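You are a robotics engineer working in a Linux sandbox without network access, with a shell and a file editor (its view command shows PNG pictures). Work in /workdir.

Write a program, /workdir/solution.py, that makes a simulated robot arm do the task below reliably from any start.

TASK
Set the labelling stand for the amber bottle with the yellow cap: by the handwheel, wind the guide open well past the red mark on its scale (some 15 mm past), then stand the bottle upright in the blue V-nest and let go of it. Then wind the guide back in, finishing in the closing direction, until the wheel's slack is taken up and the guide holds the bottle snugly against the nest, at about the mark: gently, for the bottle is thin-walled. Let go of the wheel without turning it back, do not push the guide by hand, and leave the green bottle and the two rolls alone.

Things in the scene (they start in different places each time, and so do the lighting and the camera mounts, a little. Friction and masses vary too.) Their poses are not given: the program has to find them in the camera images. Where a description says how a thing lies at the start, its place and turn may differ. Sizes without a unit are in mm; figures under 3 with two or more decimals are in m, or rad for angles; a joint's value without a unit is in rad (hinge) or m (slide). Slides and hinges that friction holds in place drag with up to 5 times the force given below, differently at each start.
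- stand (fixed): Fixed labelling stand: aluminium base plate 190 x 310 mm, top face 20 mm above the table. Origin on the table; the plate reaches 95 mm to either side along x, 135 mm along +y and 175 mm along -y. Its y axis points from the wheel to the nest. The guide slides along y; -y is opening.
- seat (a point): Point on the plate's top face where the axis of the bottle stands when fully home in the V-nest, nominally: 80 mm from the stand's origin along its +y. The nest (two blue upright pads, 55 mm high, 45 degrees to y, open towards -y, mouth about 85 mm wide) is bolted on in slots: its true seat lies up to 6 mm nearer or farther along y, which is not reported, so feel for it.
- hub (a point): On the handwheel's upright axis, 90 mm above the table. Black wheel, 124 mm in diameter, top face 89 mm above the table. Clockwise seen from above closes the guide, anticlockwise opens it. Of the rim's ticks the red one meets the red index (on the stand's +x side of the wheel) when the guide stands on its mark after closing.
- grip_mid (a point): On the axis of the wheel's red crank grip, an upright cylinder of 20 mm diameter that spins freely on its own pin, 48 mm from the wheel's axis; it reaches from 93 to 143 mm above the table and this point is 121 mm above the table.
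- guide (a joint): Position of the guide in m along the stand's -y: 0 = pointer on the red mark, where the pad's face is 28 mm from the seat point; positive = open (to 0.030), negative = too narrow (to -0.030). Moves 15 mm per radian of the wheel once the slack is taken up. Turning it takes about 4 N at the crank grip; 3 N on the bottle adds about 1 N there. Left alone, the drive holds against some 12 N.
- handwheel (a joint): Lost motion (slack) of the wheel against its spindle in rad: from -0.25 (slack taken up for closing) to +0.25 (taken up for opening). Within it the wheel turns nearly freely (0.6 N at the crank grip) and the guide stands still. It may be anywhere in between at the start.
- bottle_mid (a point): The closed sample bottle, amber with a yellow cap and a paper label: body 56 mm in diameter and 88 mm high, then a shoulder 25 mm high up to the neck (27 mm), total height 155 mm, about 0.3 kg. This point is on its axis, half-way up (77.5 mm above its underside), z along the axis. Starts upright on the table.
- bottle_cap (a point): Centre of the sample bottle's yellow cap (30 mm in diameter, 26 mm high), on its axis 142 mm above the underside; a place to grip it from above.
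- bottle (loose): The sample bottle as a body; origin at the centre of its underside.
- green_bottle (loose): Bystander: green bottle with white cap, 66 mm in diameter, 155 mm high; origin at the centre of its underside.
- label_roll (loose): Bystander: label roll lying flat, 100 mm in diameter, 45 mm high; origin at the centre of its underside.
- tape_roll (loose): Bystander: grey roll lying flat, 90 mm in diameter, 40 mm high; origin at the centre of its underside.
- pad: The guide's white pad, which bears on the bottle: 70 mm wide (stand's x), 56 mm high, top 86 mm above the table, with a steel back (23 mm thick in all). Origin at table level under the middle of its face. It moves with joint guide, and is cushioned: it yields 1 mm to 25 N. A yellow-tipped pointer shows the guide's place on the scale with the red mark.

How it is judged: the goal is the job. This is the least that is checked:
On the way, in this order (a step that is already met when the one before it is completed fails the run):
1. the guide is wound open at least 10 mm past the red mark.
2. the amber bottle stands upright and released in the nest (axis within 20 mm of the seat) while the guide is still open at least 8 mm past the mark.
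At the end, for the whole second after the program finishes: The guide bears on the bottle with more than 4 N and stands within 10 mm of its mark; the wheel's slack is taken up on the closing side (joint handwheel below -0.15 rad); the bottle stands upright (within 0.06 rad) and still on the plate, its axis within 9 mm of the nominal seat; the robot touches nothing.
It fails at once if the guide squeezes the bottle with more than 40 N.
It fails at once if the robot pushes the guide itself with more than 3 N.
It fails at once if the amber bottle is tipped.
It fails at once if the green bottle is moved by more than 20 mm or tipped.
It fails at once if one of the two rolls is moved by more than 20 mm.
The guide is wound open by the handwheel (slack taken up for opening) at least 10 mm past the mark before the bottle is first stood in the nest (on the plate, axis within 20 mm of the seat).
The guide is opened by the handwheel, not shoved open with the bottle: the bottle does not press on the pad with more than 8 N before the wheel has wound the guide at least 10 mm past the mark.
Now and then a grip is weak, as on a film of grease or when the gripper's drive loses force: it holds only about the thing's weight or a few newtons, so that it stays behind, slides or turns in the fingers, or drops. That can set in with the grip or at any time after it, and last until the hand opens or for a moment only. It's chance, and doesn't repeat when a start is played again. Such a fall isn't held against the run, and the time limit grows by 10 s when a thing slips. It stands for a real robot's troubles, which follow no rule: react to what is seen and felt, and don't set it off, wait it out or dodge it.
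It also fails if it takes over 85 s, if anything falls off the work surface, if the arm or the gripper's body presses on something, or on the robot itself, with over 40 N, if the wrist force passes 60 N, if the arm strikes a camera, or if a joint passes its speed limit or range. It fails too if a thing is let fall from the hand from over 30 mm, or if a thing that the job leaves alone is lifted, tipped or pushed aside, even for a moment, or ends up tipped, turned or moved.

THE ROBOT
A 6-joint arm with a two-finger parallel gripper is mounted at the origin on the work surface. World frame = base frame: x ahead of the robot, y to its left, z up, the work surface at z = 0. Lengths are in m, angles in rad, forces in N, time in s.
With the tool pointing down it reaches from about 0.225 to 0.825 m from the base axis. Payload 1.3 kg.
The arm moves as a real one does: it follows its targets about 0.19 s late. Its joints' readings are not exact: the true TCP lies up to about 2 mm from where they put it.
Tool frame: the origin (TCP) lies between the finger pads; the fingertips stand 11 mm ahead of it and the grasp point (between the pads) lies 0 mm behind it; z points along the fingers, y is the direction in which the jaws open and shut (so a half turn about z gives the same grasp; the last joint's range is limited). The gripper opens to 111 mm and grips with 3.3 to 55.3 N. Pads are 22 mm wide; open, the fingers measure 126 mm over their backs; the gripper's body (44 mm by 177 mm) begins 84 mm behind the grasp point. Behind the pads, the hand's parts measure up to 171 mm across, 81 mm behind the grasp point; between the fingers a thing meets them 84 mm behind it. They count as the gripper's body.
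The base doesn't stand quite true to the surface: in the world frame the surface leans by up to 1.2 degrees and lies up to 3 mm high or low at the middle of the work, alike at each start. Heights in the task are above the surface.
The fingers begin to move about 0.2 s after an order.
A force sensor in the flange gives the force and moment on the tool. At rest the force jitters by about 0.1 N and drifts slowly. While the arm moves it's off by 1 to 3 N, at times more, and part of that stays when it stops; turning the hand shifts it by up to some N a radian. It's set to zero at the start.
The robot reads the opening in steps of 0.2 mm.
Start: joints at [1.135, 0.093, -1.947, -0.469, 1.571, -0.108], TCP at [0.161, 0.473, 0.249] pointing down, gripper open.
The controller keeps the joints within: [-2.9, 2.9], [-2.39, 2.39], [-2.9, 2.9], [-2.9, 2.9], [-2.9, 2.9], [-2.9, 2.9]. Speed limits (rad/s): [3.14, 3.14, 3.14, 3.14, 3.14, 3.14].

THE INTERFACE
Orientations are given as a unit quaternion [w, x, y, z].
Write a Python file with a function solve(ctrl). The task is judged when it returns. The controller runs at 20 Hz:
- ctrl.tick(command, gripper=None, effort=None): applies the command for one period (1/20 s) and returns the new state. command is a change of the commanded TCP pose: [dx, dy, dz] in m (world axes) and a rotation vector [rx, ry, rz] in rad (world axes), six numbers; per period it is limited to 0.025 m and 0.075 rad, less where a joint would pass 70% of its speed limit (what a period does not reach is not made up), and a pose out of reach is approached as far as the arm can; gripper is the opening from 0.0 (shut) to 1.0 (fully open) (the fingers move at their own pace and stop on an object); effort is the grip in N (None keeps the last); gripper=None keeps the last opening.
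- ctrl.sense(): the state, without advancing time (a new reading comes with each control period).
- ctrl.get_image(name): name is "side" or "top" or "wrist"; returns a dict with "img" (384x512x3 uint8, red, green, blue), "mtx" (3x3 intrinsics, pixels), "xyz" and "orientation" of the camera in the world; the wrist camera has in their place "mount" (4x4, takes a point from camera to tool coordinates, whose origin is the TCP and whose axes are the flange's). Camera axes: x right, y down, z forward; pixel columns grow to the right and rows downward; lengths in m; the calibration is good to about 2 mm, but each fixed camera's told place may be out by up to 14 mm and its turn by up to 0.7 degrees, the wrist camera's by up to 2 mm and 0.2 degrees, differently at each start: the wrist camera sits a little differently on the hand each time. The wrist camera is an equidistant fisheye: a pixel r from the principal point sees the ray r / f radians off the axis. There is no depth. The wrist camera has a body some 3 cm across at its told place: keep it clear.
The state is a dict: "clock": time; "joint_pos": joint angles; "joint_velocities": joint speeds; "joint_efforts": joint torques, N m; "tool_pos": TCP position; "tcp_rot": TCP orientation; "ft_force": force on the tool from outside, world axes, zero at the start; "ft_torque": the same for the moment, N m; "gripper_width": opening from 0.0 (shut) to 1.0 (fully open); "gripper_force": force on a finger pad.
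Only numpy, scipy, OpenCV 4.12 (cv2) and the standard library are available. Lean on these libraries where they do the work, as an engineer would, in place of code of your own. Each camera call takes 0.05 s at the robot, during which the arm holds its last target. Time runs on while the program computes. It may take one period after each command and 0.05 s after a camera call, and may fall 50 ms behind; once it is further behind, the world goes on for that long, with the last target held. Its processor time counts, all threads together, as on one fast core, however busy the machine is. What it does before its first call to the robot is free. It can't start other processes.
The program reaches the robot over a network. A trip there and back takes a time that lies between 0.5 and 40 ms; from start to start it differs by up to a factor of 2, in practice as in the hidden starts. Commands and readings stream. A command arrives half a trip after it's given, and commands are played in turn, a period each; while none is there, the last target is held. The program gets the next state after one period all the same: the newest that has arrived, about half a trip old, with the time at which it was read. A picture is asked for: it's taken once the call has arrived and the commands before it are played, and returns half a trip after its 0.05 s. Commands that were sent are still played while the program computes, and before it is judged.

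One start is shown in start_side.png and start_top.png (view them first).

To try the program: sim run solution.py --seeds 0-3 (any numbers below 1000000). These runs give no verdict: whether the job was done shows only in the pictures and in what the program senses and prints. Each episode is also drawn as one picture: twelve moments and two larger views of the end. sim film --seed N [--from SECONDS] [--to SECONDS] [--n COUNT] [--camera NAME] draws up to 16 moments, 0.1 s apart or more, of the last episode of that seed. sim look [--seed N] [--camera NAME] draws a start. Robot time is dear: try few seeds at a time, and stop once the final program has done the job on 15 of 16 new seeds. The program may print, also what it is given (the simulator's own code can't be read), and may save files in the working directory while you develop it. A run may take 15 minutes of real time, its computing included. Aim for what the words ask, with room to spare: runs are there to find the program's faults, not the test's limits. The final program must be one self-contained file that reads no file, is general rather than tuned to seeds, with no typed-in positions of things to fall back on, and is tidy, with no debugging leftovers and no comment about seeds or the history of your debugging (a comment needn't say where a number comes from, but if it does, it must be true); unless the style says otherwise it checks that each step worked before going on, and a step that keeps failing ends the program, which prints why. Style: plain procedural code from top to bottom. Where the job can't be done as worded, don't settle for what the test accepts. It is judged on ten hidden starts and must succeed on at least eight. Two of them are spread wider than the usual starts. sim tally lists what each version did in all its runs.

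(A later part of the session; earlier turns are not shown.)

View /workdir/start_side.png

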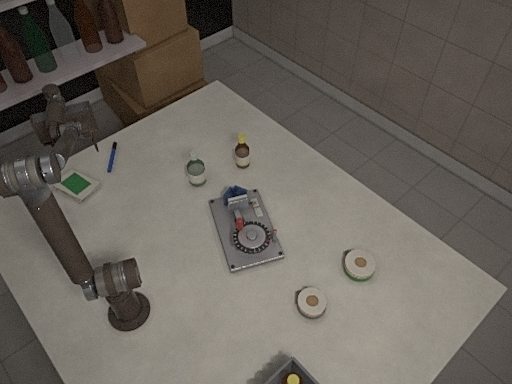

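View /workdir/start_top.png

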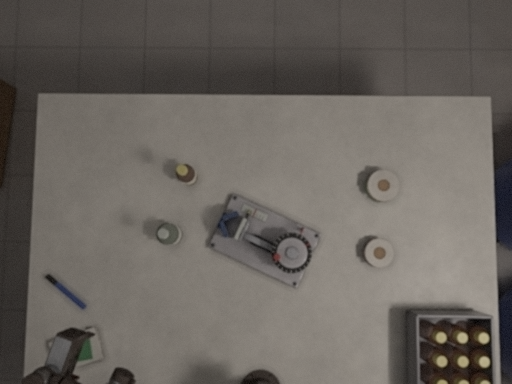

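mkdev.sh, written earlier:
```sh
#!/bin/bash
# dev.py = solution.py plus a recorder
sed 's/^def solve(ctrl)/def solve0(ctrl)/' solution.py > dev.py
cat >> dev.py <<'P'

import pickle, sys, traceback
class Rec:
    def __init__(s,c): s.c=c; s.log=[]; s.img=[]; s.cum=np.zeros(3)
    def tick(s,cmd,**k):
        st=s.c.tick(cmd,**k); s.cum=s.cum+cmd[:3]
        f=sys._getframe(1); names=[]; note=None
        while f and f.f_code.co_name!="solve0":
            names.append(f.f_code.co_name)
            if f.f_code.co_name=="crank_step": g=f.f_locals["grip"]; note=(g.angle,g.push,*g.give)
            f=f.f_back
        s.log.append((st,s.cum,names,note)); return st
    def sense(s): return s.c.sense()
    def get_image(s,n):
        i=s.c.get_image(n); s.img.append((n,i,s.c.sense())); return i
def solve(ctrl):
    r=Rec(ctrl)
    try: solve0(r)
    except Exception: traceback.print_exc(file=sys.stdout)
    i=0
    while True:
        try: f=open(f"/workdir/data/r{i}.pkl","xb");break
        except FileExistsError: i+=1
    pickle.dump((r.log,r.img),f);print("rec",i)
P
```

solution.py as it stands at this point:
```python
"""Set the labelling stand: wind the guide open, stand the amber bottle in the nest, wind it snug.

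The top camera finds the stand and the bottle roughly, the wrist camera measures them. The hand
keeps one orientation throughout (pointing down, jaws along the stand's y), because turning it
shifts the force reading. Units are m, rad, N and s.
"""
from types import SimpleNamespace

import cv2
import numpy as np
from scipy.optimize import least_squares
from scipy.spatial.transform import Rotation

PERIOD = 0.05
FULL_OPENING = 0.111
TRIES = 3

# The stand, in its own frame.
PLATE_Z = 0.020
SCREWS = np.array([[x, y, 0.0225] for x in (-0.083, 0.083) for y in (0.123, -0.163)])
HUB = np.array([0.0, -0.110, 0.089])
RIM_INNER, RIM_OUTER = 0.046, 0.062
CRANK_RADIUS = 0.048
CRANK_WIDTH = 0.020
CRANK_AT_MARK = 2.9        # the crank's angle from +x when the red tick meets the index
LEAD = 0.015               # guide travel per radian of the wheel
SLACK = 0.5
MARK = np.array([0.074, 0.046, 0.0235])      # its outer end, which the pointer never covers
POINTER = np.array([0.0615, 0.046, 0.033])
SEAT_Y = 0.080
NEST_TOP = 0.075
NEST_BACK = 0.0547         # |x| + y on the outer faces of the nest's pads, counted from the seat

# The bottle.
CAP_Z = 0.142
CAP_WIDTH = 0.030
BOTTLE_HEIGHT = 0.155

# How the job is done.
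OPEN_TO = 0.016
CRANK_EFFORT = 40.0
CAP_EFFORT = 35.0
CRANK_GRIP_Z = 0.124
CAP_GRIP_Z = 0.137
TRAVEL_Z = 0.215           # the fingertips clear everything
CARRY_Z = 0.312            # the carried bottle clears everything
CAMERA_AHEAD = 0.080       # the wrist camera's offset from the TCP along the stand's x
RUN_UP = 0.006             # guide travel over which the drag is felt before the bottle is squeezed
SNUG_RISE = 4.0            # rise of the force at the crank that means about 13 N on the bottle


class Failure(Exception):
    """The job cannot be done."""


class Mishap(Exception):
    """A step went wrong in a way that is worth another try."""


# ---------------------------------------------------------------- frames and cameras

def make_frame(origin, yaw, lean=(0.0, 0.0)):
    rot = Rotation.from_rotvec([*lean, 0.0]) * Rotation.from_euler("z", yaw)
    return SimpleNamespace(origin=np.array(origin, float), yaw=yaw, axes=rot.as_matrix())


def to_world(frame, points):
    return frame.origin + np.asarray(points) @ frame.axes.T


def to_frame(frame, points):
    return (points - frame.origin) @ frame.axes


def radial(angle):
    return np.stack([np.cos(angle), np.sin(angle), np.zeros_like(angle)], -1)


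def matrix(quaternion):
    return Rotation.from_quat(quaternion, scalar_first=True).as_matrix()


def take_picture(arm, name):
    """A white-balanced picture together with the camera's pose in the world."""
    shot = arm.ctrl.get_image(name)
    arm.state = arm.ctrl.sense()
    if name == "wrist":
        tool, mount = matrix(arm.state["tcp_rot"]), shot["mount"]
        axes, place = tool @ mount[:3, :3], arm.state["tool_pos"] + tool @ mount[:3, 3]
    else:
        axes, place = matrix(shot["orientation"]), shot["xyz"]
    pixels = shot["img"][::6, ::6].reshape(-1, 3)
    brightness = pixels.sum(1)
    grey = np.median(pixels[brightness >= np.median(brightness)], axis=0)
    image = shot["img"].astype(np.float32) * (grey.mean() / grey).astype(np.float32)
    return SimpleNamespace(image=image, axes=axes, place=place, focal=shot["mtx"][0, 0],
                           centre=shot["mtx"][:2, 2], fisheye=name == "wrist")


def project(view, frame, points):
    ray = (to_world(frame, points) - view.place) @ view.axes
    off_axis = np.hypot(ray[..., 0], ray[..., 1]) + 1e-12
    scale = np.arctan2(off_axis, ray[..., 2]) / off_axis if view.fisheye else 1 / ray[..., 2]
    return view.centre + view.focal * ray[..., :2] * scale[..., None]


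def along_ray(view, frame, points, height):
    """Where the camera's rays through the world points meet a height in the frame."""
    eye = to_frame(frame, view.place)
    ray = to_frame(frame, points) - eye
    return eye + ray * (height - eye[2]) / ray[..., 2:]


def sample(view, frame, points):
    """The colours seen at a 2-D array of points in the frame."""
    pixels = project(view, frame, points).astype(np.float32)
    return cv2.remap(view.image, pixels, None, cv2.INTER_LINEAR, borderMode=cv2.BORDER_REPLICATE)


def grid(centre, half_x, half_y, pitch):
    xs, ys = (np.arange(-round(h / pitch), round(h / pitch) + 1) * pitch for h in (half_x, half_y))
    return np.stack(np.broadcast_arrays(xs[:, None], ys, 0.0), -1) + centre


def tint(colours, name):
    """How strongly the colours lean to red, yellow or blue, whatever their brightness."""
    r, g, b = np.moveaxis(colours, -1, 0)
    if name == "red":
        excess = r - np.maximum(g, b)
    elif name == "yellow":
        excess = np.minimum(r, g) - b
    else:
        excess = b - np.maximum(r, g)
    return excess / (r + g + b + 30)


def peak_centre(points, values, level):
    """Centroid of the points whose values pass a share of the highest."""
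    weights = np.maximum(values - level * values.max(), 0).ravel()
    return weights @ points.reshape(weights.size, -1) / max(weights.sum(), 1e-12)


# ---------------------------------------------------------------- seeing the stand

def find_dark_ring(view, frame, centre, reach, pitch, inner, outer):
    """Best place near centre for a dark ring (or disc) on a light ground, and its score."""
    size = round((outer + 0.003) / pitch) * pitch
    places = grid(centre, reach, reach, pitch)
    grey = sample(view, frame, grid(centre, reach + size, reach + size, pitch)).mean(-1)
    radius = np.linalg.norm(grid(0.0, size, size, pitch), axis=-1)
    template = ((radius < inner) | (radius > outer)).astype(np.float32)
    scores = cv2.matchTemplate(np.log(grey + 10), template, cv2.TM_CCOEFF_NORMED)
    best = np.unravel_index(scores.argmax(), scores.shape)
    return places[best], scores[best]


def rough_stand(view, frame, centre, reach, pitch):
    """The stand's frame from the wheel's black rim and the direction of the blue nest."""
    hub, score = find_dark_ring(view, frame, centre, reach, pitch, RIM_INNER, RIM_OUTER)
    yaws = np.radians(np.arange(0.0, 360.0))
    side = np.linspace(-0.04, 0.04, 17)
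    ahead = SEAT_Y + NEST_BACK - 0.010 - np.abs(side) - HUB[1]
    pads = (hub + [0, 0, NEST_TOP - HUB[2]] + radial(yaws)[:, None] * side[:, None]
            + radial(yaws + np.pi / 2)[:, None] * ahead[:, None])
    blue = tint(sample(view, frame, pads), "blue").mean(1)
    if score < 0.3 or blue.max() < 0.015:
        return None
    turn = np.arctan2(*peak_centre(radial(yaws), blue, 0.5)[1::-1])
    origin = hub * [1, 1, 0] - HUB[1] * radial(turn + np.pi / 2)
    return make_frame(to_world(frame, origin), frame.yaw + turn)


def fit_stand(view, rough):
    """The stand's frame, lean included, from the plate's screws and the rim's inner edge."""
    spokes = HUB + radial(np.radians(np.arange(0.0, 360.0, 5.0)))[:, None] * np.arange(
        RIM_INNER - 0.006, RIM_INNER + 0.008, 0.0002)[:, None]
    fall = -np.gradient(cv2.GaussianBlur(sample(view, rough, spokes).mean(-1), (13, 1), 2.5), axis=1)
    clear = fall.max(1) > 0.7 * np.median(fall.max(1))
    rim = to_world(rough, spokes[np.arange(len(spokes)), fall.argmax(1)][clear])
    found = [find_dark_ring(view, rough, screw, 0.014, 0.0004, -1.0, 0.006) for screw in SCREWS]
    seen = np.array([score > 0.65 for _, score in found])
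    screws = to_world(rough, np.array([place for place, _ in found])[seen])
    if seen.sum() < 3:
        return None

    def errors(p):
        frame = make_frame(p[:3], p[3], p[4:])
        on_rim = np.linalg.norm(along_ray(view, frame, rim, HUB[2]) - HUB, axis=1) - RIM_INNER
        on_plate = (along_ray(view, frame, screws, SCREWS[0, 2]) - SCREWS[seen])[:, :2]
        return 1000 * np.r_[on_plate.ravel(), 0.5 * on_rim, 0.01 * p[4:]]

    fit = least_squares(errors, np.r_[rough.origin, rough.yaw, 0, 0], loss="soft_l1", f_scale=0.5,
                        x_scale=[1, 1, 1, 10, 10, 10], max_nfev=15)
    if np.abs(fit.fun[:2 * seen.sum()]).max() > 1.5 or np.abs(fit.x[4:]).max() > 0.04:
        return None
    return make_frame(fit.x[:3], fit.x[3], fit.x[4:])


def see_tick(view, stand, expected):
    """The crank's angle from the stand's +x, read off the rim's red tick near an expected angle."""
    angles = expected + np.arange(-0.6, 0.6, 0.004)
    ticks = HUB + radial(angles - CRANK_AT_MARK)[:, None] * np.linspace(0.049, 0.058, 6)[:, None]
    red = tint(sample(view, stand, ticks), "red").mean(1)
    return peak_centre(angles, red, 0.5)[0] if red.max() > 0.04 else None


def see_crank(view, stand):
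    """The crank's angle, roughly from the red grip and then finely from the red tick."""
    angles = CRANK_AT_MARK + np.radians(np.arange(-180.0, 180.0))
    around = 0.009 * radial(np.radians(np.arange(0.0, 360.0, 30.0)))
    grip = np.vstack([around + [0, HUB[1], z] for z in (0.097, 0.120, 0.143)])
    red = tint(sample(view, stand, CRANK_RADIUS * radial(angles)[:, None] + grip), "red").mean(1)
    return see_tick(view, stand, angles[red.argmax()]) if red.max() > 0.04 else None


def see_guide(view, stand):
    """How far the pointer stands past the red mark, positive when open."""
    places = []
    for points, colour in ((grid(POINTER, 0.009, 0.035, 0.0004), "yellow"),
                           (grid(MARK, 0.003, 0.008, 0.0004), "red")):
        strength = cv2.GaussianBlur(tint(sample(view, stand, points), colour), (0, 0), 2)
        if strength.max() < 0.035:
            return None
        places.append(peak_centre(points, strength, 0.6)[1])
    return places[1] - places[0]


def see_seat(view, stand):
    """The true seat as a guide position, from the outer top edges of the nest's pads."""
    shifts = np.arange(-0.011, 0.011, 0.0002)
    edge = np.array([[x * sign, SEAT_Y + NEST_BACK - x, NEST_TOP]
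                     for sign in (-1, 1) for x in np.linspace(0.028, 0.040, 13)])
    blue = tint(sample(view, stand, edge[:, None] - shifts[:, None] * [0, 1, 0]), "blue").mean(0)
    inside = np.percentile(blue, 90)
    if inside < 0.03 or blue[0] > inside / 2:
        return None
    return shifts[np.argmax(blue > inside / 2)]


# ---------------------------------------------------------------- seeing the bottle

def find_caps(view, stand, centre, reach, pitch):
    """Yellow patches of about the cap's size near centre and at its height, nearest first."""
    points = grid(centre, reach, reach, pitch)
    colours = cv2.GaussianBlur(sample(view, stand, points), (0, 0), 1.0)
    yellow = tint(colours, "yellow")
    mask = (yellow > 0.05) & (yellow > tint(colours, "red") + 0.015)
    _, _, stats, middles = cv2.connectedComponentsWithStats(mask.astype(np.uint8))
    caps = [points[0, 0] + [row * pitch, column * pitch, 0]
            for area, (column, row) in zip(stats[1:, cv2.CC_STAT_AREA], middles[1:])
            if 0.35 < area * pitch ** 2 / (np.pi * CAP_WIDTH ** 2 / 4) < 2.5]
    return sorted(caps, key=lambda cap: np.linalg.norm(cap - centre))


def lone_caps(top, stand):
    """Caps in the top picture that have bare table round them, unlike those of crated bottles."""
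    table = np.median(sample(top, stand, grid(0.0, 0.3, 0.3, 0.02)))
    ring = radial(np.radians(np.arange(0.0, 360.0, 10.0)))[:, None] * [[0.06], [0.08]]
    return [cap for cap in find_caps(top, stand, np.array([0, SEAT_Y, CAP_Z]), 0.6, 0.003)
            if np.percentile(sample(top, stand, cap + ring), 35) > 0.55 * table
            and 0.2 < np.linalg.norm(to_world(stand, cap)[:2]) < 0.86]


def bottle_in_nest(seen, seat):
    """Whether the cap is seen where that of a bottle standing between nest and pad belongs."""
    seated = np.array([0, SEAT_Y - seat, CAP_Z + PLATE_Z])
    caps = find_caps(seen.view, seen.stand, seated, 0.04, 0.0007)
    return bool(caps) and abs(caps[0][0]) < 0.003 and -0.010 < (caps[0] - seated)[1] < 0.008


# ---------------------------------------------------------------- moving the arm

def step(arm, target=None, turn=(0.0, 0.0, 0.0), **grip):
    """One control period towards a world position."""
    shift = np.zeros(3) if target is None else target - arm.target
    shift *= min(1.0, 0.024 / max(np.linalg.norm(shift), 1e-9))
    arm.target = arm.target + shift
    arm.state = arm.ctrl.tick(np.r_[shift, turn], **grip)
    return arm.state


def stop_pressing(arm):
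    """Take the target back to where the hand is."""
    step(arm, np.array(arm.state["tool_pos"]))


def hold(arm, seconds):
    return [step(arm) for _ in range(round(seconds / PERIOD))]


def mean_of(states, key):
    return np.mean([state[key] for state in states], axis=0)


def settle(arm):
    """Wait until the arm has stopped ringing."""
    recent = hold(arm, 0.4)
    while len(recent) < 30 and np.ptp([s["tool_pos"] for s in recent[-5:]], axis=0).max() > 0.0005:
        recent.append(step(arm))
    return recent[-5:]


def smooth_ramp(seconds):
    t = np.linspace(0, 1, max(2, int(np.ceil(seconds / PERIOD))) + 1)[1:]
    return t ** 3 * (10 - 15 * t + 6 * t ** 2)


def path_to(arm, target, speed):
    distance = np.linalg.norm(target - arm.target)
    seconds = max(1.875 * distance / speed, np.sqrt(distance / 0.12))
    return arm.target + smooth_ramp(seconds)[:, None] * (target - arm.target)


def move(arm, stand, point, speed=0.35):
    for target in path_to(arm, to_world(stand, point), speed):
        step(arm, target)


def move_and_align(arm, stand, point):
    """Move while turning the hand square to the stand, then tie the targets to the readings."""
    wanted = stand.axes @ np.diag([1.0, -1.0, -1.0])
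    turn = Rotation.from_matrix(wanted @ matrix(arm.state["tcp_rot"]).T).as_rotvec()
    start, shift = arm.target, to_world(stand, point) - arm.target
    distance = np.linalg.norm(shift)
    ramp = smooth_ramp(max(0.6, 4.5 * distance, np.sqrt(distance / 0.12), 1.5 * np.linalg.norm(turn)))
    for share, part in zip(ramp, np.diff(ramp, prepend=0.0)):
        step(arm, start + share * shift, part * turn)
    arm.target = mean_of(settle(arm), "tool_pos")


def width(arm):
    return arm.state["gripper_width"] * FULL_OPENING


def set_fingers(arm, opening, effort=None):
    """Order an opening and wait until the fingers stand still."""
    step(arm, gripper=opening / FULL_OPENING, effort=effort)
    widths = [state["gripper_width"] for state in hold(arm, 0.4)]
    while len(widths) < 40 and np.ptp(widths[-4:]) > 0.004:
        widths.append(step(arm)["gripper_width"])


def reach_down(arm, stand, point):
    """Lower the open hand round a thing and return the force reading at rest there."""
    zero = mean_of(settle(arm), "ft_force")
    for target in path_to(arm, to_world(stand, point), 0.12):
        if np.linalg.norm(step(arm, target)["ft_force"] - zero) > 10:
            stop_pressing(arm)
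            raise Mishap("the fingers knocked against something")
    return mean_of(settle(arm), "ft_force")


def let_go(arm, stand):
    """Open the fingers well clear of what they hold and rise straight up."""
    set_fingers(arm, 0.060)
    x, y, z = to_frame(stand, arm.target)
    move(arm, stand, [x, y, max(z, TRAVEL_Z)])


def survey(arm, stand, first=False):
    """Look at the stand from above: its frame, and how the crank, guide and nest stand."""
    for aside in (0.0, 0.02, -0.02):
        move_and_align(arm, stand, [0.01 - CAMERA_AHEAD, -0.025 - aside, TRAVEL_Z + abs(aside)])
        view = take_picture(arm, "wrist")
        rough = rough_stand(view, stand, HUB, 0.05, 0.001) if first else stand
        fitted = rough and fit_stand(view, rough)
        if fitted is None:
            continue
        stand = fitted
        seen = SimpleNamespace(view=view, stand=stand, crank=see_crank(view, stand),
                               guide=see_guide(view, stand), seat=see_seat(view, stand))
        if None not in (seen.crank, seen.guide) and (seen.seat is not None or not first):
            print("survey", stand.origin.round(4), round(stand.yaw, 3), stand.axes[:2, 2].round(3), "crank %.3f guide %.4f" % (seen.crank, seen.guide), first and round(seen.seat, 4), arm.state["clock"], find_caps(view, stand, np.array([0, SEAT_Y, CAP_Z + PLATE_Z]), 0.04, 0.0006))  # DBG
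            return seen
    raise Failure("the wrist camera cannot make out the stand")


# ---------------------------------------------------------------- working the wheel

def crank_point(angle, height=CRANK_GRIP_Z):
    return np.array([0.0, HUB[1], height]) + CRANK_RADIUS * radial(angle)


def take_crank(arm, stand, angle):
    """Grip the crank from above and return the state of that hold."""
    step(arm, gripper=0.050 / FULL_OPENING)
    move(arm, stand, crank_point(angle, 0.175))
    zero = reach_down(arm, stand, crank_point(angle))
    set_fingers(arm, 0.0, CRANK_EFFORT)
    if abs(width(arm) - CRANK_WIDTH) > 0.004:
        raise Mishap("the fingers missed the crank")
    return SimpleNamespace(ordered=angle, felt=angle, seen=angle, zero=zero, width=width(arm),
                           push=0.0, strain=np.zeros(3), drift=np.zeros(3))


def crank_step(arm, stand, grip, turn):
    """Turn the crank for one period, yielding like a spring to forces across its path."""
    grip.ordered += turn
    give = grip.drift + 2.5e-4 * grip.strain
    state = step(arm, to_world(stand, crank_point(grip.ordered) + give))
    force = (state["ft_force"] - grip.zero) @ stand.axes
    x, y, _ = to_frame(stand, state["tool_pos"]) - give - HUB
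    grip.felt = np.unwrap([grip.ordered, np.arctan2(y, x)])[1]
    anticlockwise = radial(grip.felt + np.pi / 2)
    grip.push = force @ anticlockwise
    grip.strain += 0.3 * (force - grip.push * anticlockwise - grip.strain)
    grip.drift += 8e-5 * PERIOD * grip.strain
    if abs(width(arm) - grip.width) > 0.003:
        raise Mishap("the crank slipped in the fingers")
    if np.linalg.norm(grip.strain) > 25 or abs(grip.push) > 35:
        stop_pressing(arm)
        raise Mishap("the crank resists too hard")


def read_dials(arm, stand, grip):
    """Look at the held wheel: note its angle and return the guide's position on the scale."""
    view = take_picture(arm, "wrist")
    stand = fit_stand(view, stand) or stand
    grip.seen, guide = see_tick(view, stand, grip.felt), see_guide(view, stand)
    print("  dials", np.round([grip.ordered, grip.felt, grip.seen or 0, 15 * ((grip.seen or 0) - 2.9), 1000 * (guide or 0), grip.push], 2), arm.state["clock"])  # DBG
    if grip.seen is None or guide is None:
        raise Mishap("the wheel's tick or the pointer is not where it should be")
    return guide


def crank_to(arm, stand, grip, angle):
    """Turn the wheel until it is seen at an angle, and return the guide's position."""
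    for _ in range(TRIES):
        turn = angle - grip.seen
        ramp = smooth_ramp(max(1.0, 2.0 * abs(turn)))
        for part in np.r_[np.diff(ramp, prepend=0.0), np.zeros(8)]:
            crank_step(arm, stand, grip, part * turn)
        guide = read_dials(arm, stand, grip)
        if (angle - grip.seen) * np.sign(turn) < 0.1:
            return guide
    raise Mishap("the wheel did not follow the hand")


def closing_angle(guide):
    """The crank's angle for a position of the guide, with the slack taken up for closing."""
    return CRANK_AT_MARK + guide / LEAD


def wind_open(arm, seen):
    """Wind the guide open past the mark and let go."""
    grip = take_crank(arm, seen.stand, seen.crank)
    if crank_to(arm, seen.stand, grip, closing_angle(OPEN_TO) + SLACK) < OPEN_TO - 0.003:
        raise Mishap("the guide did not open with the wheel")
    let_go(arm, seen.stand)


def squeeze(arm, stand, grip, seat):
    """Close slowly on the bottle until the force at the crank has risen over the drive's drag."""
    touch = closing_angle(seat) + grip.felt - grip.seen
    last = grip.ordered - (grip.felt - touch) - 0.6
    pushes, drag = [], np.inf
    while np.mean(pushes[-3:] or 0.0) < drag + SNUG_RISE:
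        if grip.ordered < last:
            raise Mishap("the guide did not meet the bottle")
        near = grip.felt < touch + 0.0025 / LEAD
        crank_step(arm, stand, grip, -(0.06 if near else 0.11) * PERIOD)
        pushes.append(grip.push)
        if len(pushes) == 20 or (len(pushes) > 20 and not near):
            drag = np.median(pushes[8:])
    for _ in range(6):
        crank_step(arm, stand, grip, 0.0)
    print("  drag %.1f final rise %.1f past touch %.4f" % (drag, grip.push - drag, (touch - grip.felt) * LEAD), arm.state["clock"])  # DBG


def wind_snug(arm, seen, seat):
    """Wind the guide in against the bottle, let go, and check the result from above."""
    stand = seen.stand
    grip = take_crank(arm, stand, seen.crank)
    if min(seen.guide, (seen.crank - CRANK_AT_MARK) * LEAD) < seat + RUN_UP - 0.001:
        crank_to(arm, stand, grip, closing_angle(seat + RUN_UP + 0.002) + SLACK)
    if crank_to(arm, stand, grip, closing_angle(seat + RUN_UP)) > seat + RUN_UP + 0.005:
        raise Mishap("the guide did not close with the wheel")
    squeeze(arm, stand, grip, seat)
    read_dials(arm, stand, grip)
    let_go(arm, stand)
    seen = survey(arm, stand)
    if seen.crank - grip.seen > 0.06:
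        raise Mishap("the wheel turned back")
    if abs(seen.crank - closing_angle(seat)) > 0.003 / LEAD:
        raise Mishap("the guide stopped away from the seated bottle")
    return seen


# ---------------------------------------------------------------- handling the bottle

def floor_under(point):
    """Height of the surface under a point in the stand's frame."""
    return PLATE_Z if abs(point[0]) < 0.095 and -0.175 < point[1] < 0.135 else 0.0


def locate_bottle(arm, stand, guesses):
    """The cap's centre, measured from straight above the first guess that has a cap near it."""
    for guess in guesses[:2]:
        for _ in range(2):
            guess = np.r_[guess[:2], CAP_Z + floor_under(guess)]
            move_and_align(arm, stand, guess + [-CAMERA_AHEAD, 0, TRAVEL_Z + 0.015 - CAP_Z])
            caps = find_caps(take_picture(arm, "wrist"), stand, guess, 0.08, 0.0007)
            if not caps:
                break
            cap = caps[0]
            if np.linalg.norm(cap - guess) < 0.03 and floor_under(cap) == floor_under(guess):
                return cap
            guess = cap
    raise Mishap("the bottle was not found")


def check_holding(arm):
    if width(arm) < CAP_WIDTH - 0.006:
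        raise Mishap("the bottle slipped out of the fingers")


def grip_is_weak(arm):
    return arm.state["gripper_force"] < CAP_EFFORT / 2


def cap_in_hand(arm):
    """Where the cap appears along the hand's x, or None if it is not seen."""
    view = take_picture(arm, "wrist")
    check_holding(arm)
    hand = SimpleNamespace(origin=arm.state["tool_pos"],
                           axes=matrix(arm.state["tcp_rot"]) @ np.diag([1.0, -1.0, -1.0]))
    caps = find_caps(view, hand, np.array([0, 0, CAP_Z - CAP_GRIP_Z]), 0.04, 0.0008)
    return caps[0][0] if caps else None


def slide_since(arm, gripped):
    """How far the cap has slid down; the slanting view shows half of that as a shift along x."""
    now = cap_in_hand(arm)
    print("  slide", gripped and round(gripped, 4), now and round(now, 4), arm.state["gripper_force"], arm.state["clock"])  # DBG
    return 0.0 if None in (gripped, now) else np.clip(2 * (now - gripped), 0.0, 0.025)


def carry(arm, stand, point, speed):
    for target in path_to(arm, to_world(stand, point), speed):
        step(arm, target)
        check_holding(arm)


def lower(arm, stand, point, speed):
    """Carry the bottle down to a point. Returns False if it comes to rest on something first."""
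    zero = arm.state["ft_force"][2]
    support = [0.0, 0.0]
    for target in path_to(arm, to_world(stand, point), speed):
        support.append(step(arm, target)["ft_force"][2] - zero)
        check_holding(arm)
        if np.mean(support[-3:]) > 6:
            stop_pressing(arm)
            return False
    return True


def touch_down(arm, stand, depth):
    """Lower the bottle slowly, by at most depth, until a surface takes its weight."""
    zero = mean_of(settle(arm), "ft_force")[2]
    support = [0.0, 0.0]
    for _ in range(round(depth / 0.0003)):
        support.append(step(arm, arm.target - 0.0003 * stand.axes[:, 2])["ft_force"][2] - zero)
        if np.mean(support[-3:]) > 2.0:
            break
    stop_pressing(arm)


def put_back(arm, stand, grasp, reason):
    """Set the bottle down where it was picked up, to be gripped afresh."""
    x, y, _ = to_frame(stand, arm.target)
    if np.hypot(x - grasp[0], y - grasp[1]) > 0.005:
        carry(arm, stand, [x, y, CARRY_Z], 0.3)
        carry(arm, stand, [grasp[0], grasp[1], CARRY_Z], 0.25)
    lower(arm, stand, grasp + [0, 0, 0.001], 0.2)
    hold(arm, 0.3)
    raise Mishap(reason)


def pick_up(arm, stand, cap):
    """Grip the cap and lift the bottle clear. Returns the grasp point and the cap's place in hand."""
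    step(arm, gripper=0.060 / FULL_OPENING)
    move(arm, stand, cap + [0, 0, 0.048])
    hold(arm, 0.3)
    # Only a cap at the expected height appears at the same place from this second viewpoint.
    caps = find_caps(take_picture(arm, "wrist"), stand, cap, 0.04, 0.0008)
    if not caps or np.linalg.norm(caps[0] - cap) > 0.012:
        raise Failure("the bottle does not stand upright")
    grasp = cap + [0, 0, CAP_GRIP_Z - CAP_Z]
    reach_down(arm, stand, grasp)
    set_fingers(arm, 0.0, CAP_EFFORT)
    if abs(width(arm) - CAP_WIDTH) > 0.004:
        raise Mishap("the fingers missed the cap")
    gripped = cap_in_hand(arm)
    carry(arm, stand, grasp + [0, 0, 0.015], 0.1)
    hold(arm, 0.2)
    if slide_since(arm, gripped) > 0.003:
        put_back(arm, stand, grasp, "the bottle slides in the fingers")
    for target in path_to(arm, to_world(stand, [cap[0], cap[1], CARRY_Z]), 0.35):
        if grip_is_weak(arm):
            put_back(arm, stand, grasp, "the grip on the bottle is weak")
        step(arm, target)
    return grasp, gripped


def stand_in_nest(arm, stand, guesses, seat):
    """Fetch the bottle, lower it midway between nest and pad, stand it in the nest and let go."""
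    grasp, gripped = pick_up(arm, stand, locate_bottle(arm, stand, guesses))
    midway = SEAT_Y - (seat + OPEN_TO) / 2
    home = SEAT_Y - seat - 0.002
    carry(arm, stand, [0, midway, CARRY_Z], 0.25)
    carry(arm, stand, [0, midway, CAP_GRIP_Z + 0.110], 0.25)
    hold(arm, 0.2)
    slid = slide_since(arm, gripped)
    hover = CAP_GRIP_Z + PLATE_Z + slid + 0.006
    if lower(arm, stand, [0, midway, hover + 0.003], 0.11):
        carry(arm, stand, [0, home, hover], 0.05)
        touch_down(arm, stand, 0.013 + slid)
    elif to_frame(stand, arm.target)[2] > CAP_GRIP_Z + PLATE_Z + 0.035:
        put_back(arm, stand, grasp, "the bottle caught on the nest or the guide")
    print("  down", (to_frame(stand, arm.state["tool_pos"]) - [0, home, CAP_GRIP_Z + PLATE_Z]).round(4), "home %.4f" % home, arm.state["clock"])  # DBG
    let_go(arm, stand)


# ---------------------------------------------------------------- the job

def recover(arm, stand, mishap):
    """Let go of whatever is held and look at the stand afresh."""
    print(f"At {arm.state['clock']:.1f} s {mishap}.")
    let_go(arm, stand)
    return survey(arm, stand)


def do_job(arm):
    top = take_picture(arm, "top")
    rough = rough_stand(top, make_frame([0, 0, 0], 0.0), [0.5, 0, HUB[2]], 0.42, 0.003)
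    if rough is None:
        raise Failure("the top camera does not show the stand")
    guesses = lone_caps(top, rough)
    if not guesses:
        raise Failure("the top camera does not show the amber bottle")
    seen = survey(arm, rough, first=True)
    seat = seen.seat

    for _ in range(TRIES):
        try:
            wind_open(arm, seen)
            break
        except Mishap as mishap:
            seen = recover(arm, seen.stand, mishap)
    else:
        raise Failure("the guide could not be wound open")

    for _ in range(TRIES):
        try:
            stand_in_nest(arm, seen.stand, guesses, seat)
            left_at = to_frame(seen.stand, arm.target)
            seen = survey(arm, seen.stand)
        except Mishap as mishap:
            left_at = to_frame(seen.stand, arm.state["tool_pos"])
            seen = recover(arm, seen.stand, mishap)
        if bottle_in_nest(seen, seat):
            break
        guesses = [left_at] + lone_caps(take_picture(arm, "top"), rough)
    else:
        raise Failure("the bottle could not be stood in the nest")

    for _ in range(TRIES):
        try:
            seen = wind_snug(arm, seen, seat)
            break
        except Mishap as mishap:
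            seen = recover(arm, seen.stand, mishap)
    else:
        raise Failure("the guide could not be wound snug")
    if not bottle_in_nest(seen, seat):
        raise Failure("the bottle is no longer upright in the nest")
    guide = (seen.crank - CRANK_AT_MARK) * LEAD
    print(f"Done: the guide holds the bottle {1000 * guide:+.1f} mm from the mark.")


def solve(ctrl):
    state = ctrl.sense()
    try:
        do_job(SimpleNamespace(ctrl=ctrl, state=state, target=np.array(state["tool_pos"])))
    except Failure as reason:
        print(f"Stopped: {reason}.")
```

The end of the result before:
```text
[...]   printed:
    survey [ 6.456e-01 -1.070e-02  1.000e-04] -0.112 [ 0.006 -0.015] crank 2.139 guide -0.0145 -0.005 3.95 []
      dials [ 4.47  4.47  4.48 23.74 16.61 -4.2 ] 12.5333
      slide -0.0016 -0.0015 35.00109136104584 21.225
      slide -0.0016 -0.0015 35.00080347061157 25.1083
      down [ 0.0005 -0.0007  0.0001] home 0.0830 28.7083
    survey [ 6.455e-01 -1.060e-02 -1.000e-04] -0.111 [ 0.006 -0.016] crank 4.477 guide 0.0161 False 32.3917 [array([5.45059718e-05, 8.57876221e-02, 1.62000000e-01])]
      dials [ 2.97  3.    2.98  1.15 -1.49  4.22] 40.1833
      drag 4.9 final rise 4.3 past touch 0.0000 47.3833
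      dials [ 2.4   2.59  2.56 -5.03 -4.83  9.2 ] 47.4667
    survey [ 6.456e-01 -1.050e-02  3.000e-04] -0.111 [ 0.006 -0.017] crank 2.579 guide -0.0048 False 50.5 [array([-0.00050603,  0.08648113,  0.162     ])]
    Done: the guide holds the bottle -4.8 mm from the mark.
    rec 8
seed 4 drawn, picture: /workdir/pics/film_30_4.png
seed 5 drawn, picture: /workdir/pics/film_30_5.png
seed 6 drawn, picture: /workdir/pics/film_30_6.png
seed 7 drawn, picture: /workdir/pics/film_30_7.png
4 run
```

```bash
cd /workdir; python3 plot.py 8 24 51; sim film --seed 7 --from 47.3 --to 49.5 --n 12 --camera wrist
```

View /workdir/pics/p.png

```text
picture: /workdir/pics/part_0_7.png
```

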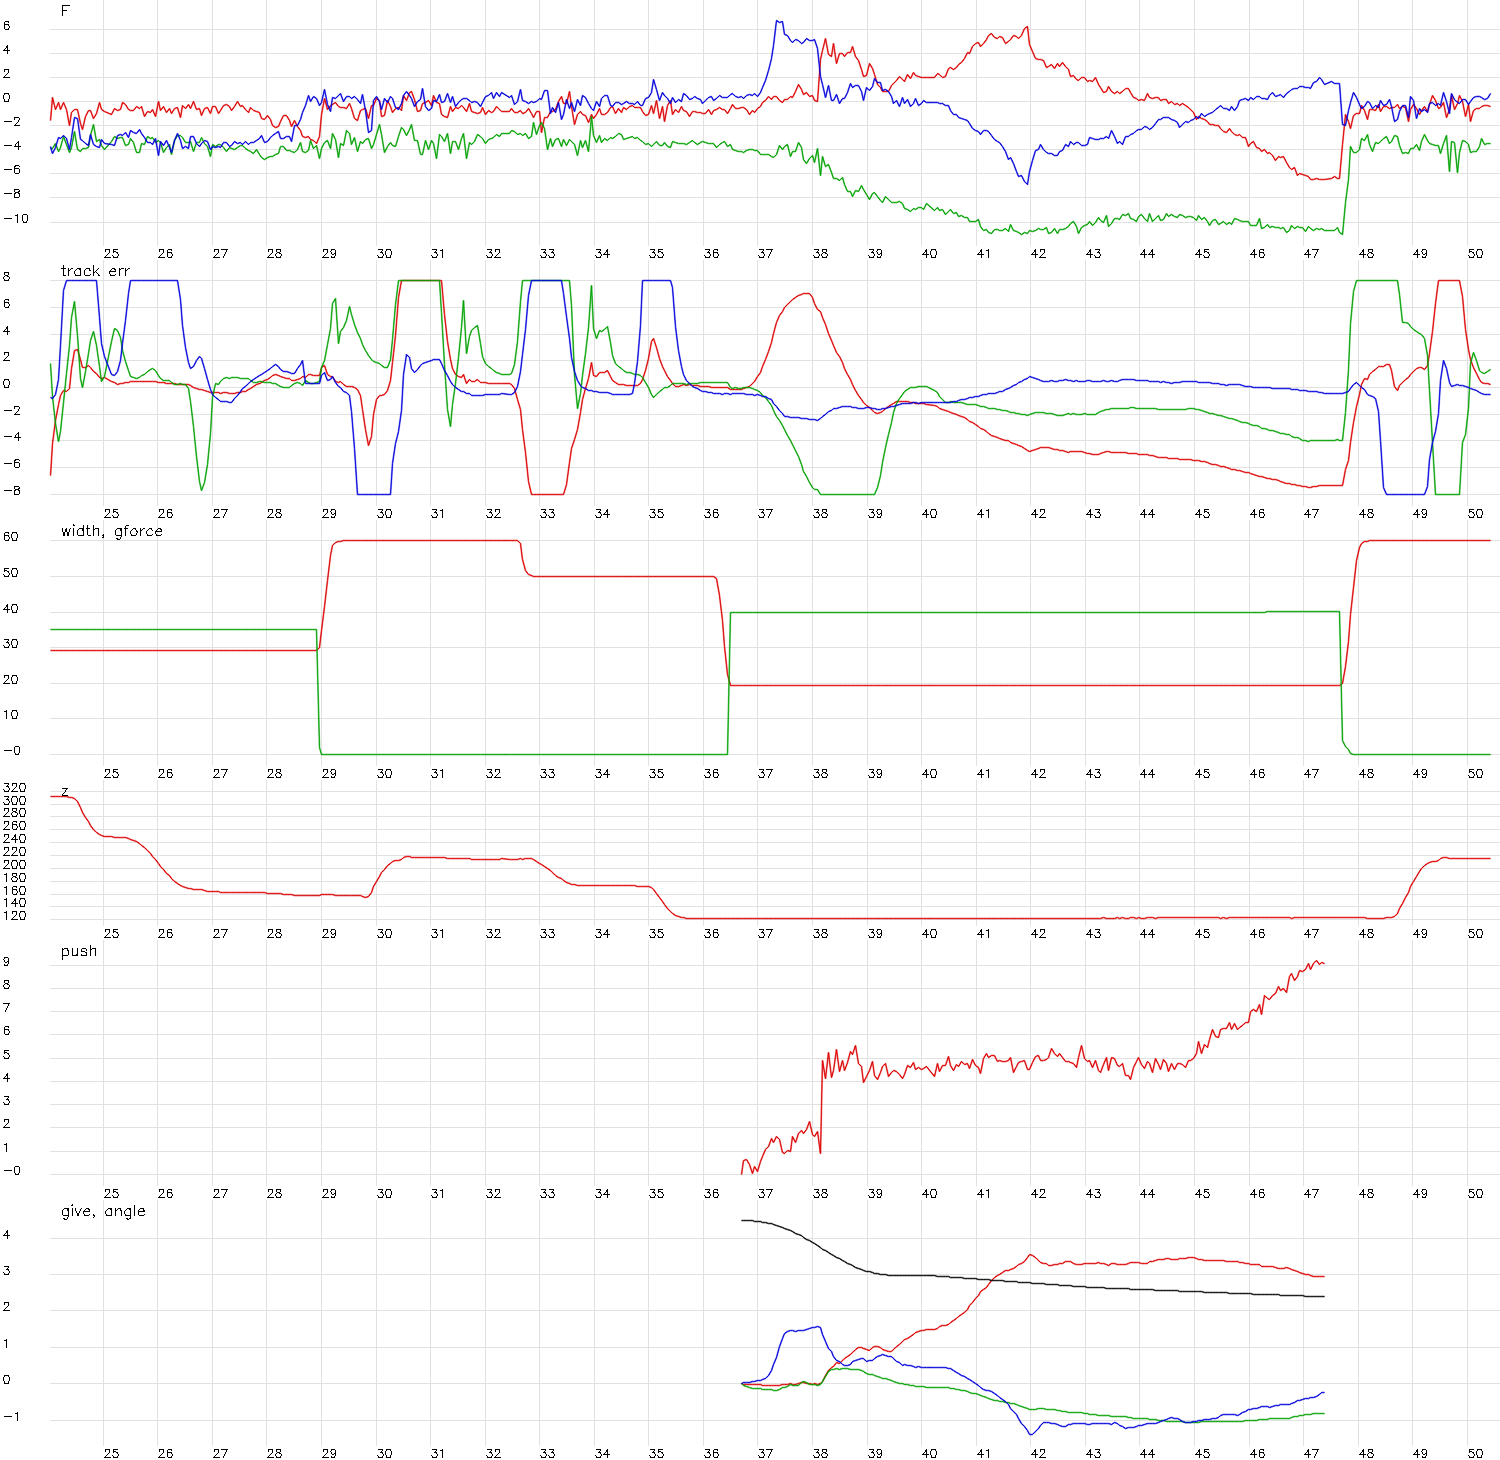

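```bash
cd /workdir; sed -i 's/CAP_EFFORT \/ 2/0.8 * CAP_EFFORT/; s/home = SEAT_Y - seat - 0.002/home = SEAT_Y - seat - 0.003/; s/abs(caps\[0\]\[0\]) < 0.003/abs(caps[0][0]) < 0.0045/; s/> 0.55 \* table/> 0.62 * table/' solution.py; ./mkdev.sh
mk(){ python3 - "$@" <<'E'
import sys
name,cond,n,act=sys.argv[1:5]
s=open("dev.py").read()
s=s.replace("        st=s.c.tick(cmd,**k);",f'''        f=sys._getframe(1); N=[]
        while f: N.append(f.f_code.co_name); f=f.f_back
        s.n=getattr(s,"n",0)
        if ({cond}) or s.n>={n}: s.n+=1
        {act}
        st=s.c.tick(cmd,**k);''')
open(name,"w").write(s)
E
}
DROP='k=dict(gripper=.36) if s.n==NN else dict(gripper=0.) if s.n==NN+4 else k'
mk f1.py '"carry" in N and "pick_up" not in N' 12 "${DROP//NN/12}"
mk f2.py '"lower" in N' 3 "${DROP//NN/3}"
mk f3.py '"squeeze" in N' 85 "${DROP//NN/85}"
mk f4.py '"crank_to" in N' 25 'k=dict(effort=3.3) if s.n==25 else k'
(sim run f1.py --seeds 8 >o1 & sim run f2.py --seeds 9 >o2 & sim run f3.py --seeds 10 >o3 & sim run f4.py --seeds 11 >o4; wait); cat o1 o2 o3 o4
```

```text
seed 8: ran (34.53 s)
  peaks (forces smoothed over 0.04 s; joint_speed as a share of its limit): {'wrist_N': 10.86, 'joint_speed': 0.34}
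  printed:
    survey [0.5041 0.0191 0.0014] 0.298 [-0.002 -0.018] crank 1.495 guide -0.0241 0.0012 3.9583 []
      dials [ 4.47  4.46  4.48 23.76 16.14 -3.95] 13.8917
      slide -0.0024 -0.0024 34.9988454580307 22.4417
    At 24.8 s the bottle slipped out of the fingers.
    survey [0.5041 0.019  0.0013] 0.297 [-0.003 -0.019] crank 4.472 guide 0.0148 False 28.025 []
    Stopped: the bottle does not stand upright.
    rec 11
seed 8 drawn, picture: /workdir/pics/film_33_8.png
1 run
seed 9: ran (36.3 s)
  peaks (forces smoothed over 0.04 s; joint_speed as a share of its limit): {'wrist_N': 14.07, 'joint_speed': 0.39}
  printed:
    survey [ 0.465  -0.118  -0.0018] 0.305 [-0.003 -0.018] crank 1.395 guide -0.0260 -0.0062 4.1417 []
      dials [ 4.47  4.39  4.42 22.78  0.   -4.65] 14.2667
    At 14.3 s the wheel's tick or the pointer is not where it should be.
    survey [ 0.4649 -0.1182 -0.002 ] 0.305 [-0.003 -0.016] crank 4.419 guide 0.0153 False 17.7417 []
      dials [ 4.47  4.41  4.42 22.76  0.   -4.31] 22.9667
    At 23.0 s the wheel's tick or the pointer is not where it should be.
    survey [ 0.4649 -0.1182 -0.002 ] 0.305 [-0.003 -0.017] crank 4.427 guide 0.0152 False 26.3917 []
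      dials [ 4.47  4.43  4.43 22.97  0.   -4.57] 31.5667
    At 31.6 s the wheel's tick or the pointer is not where it should be.
    survey [ 0.4648 -0.1182 -0.002 ] 0.305 [-0.003 -0.017] crank 4.435 guide 0.0154 False 34.9917 []
    Stopped: the guide could not be wound open.
    rec 10
seed 9 drawn, picture: /workdir/pics/film_34_9.png
1 run
seed 10: ran (65.63 s, 0.06 s of it while the program computed)
  peaks (forces smoothed over 0.04 s; joint_speed as a share of its limit): {'wrist_N': 9.36, 'joint_speed': 0.35}
  printed:
    survey [ 0.5155 -0.0594 -0.0024] -0.124 [-0.002 -0.021] crank 2.027 guide -0.0198 0.0032 4.075 []
      dials [ 4.47  4.46  4.46 23.46 16.95 -4.12] 12.8667
      slide -0.0028 -0.0027 35.00023126602173 21.75
      slide -0.0028 -0.0028 35.000783801078796 25.6417
      down [ 0.0013 -0.0001  0.0004] home 0.0738 29.0917
    survey [ 0.5159 -0.0594 -0.0021] -0.123 [-0.007 -0.018] crank 4.471 guide 0.0160 False 32.6333 [array([0.00044664, 0.07783104, 0.162     ])]
      dials [3.51 3.5  3.47 8.49 8.78 4.42] 39.225
    At 43.7 s the crank slipped in the fingers.
    survey [ 0.5157 -0.0593 -0.0021] -0.124 [-0.005 -0.02 ] crank 3.178 guide 0.0033 False 46.825 [array([0.00034037, 0.07849375, 0.162     ])]
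      dials [ 4.15  4.12  4.09 17.91  9.8  -4.72] 52.975
      dials [3.57 3.59 3.56 9.88 9.04 4.  ] 54.6667
      drag 4.3 final rise 4.0 past touch -0.0005 61.0667
      dials [3.07 3.17 3.15 3.76 3.1  8.3 ] 61.1583
    survey [ 0.5156 -0.0593 -0.0021] -0.124 [-0.003 -0.019] crank 3.162 guide 0.0024 False 64.25 [array([1.44626866e-04, 7.83954478e-02, 1.62000000e-01])]
    Done: the guide holds the bottle +3.9 mm from the mark.
    rec 13
seed 10 drawn, picture: /workdir/pics/film_31_10.png
1 run
seed 11: ran (51.1 s, 0.05 s of it while the program computed)
  peaks (forces smoothed over 0.04 s; joint_speed as a share of its limit): {'wrist_N': 9.84, 'joint_speed': 0.37}
  printed:
    survey [ 0.5102 -0.0952 -0.0021] -0.265 [-0.005 -0.016] crank 2.360 guide -0.0137 -0.0056 4.0917 []
      dials [ 4.47  4.47  4.51 24.08 17.32 -3.76] 12.2667
      slide -0.0023 -0.0023 35.000213384628296 21.1167
      slide -0.0023 -0.0023 35.00025272369385 25.0417
      down [ 0.0009  0.0004 -0.0003] home 0.0826 28.8917
    survey [ 0.5101 -0.0952 -0.002 ] -0.265 [-0.002 -0.016] crank 4.515 guide 0.0163 False 32.4167 [array([0.00129402, 0.08376726, 0.162     ])]
      dials [ 2.93  2.92  2.93  0.46 -0.97  4.82] 40.1917
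      drag 4.9 final rise 4.4 past touch 0.0005 46.6417
      dials [ 2.43  2.49  2.5  -6.   -6.58  9.27] 46.7167
    survey [ 0.5101 -0.0952 -0.002 ] -0.264 [-0.005 -0.015] crank 2.502 guide -0.0065 False 49.7417 [array([0.0009186 , 0.08659463, 0.162     ])]
    Done: the guide holds the bottle -6.0 mm from the mark.
    rec 12
seed 11 drawn, picture: /workdir/pics/film_32_11.png
1 run
```

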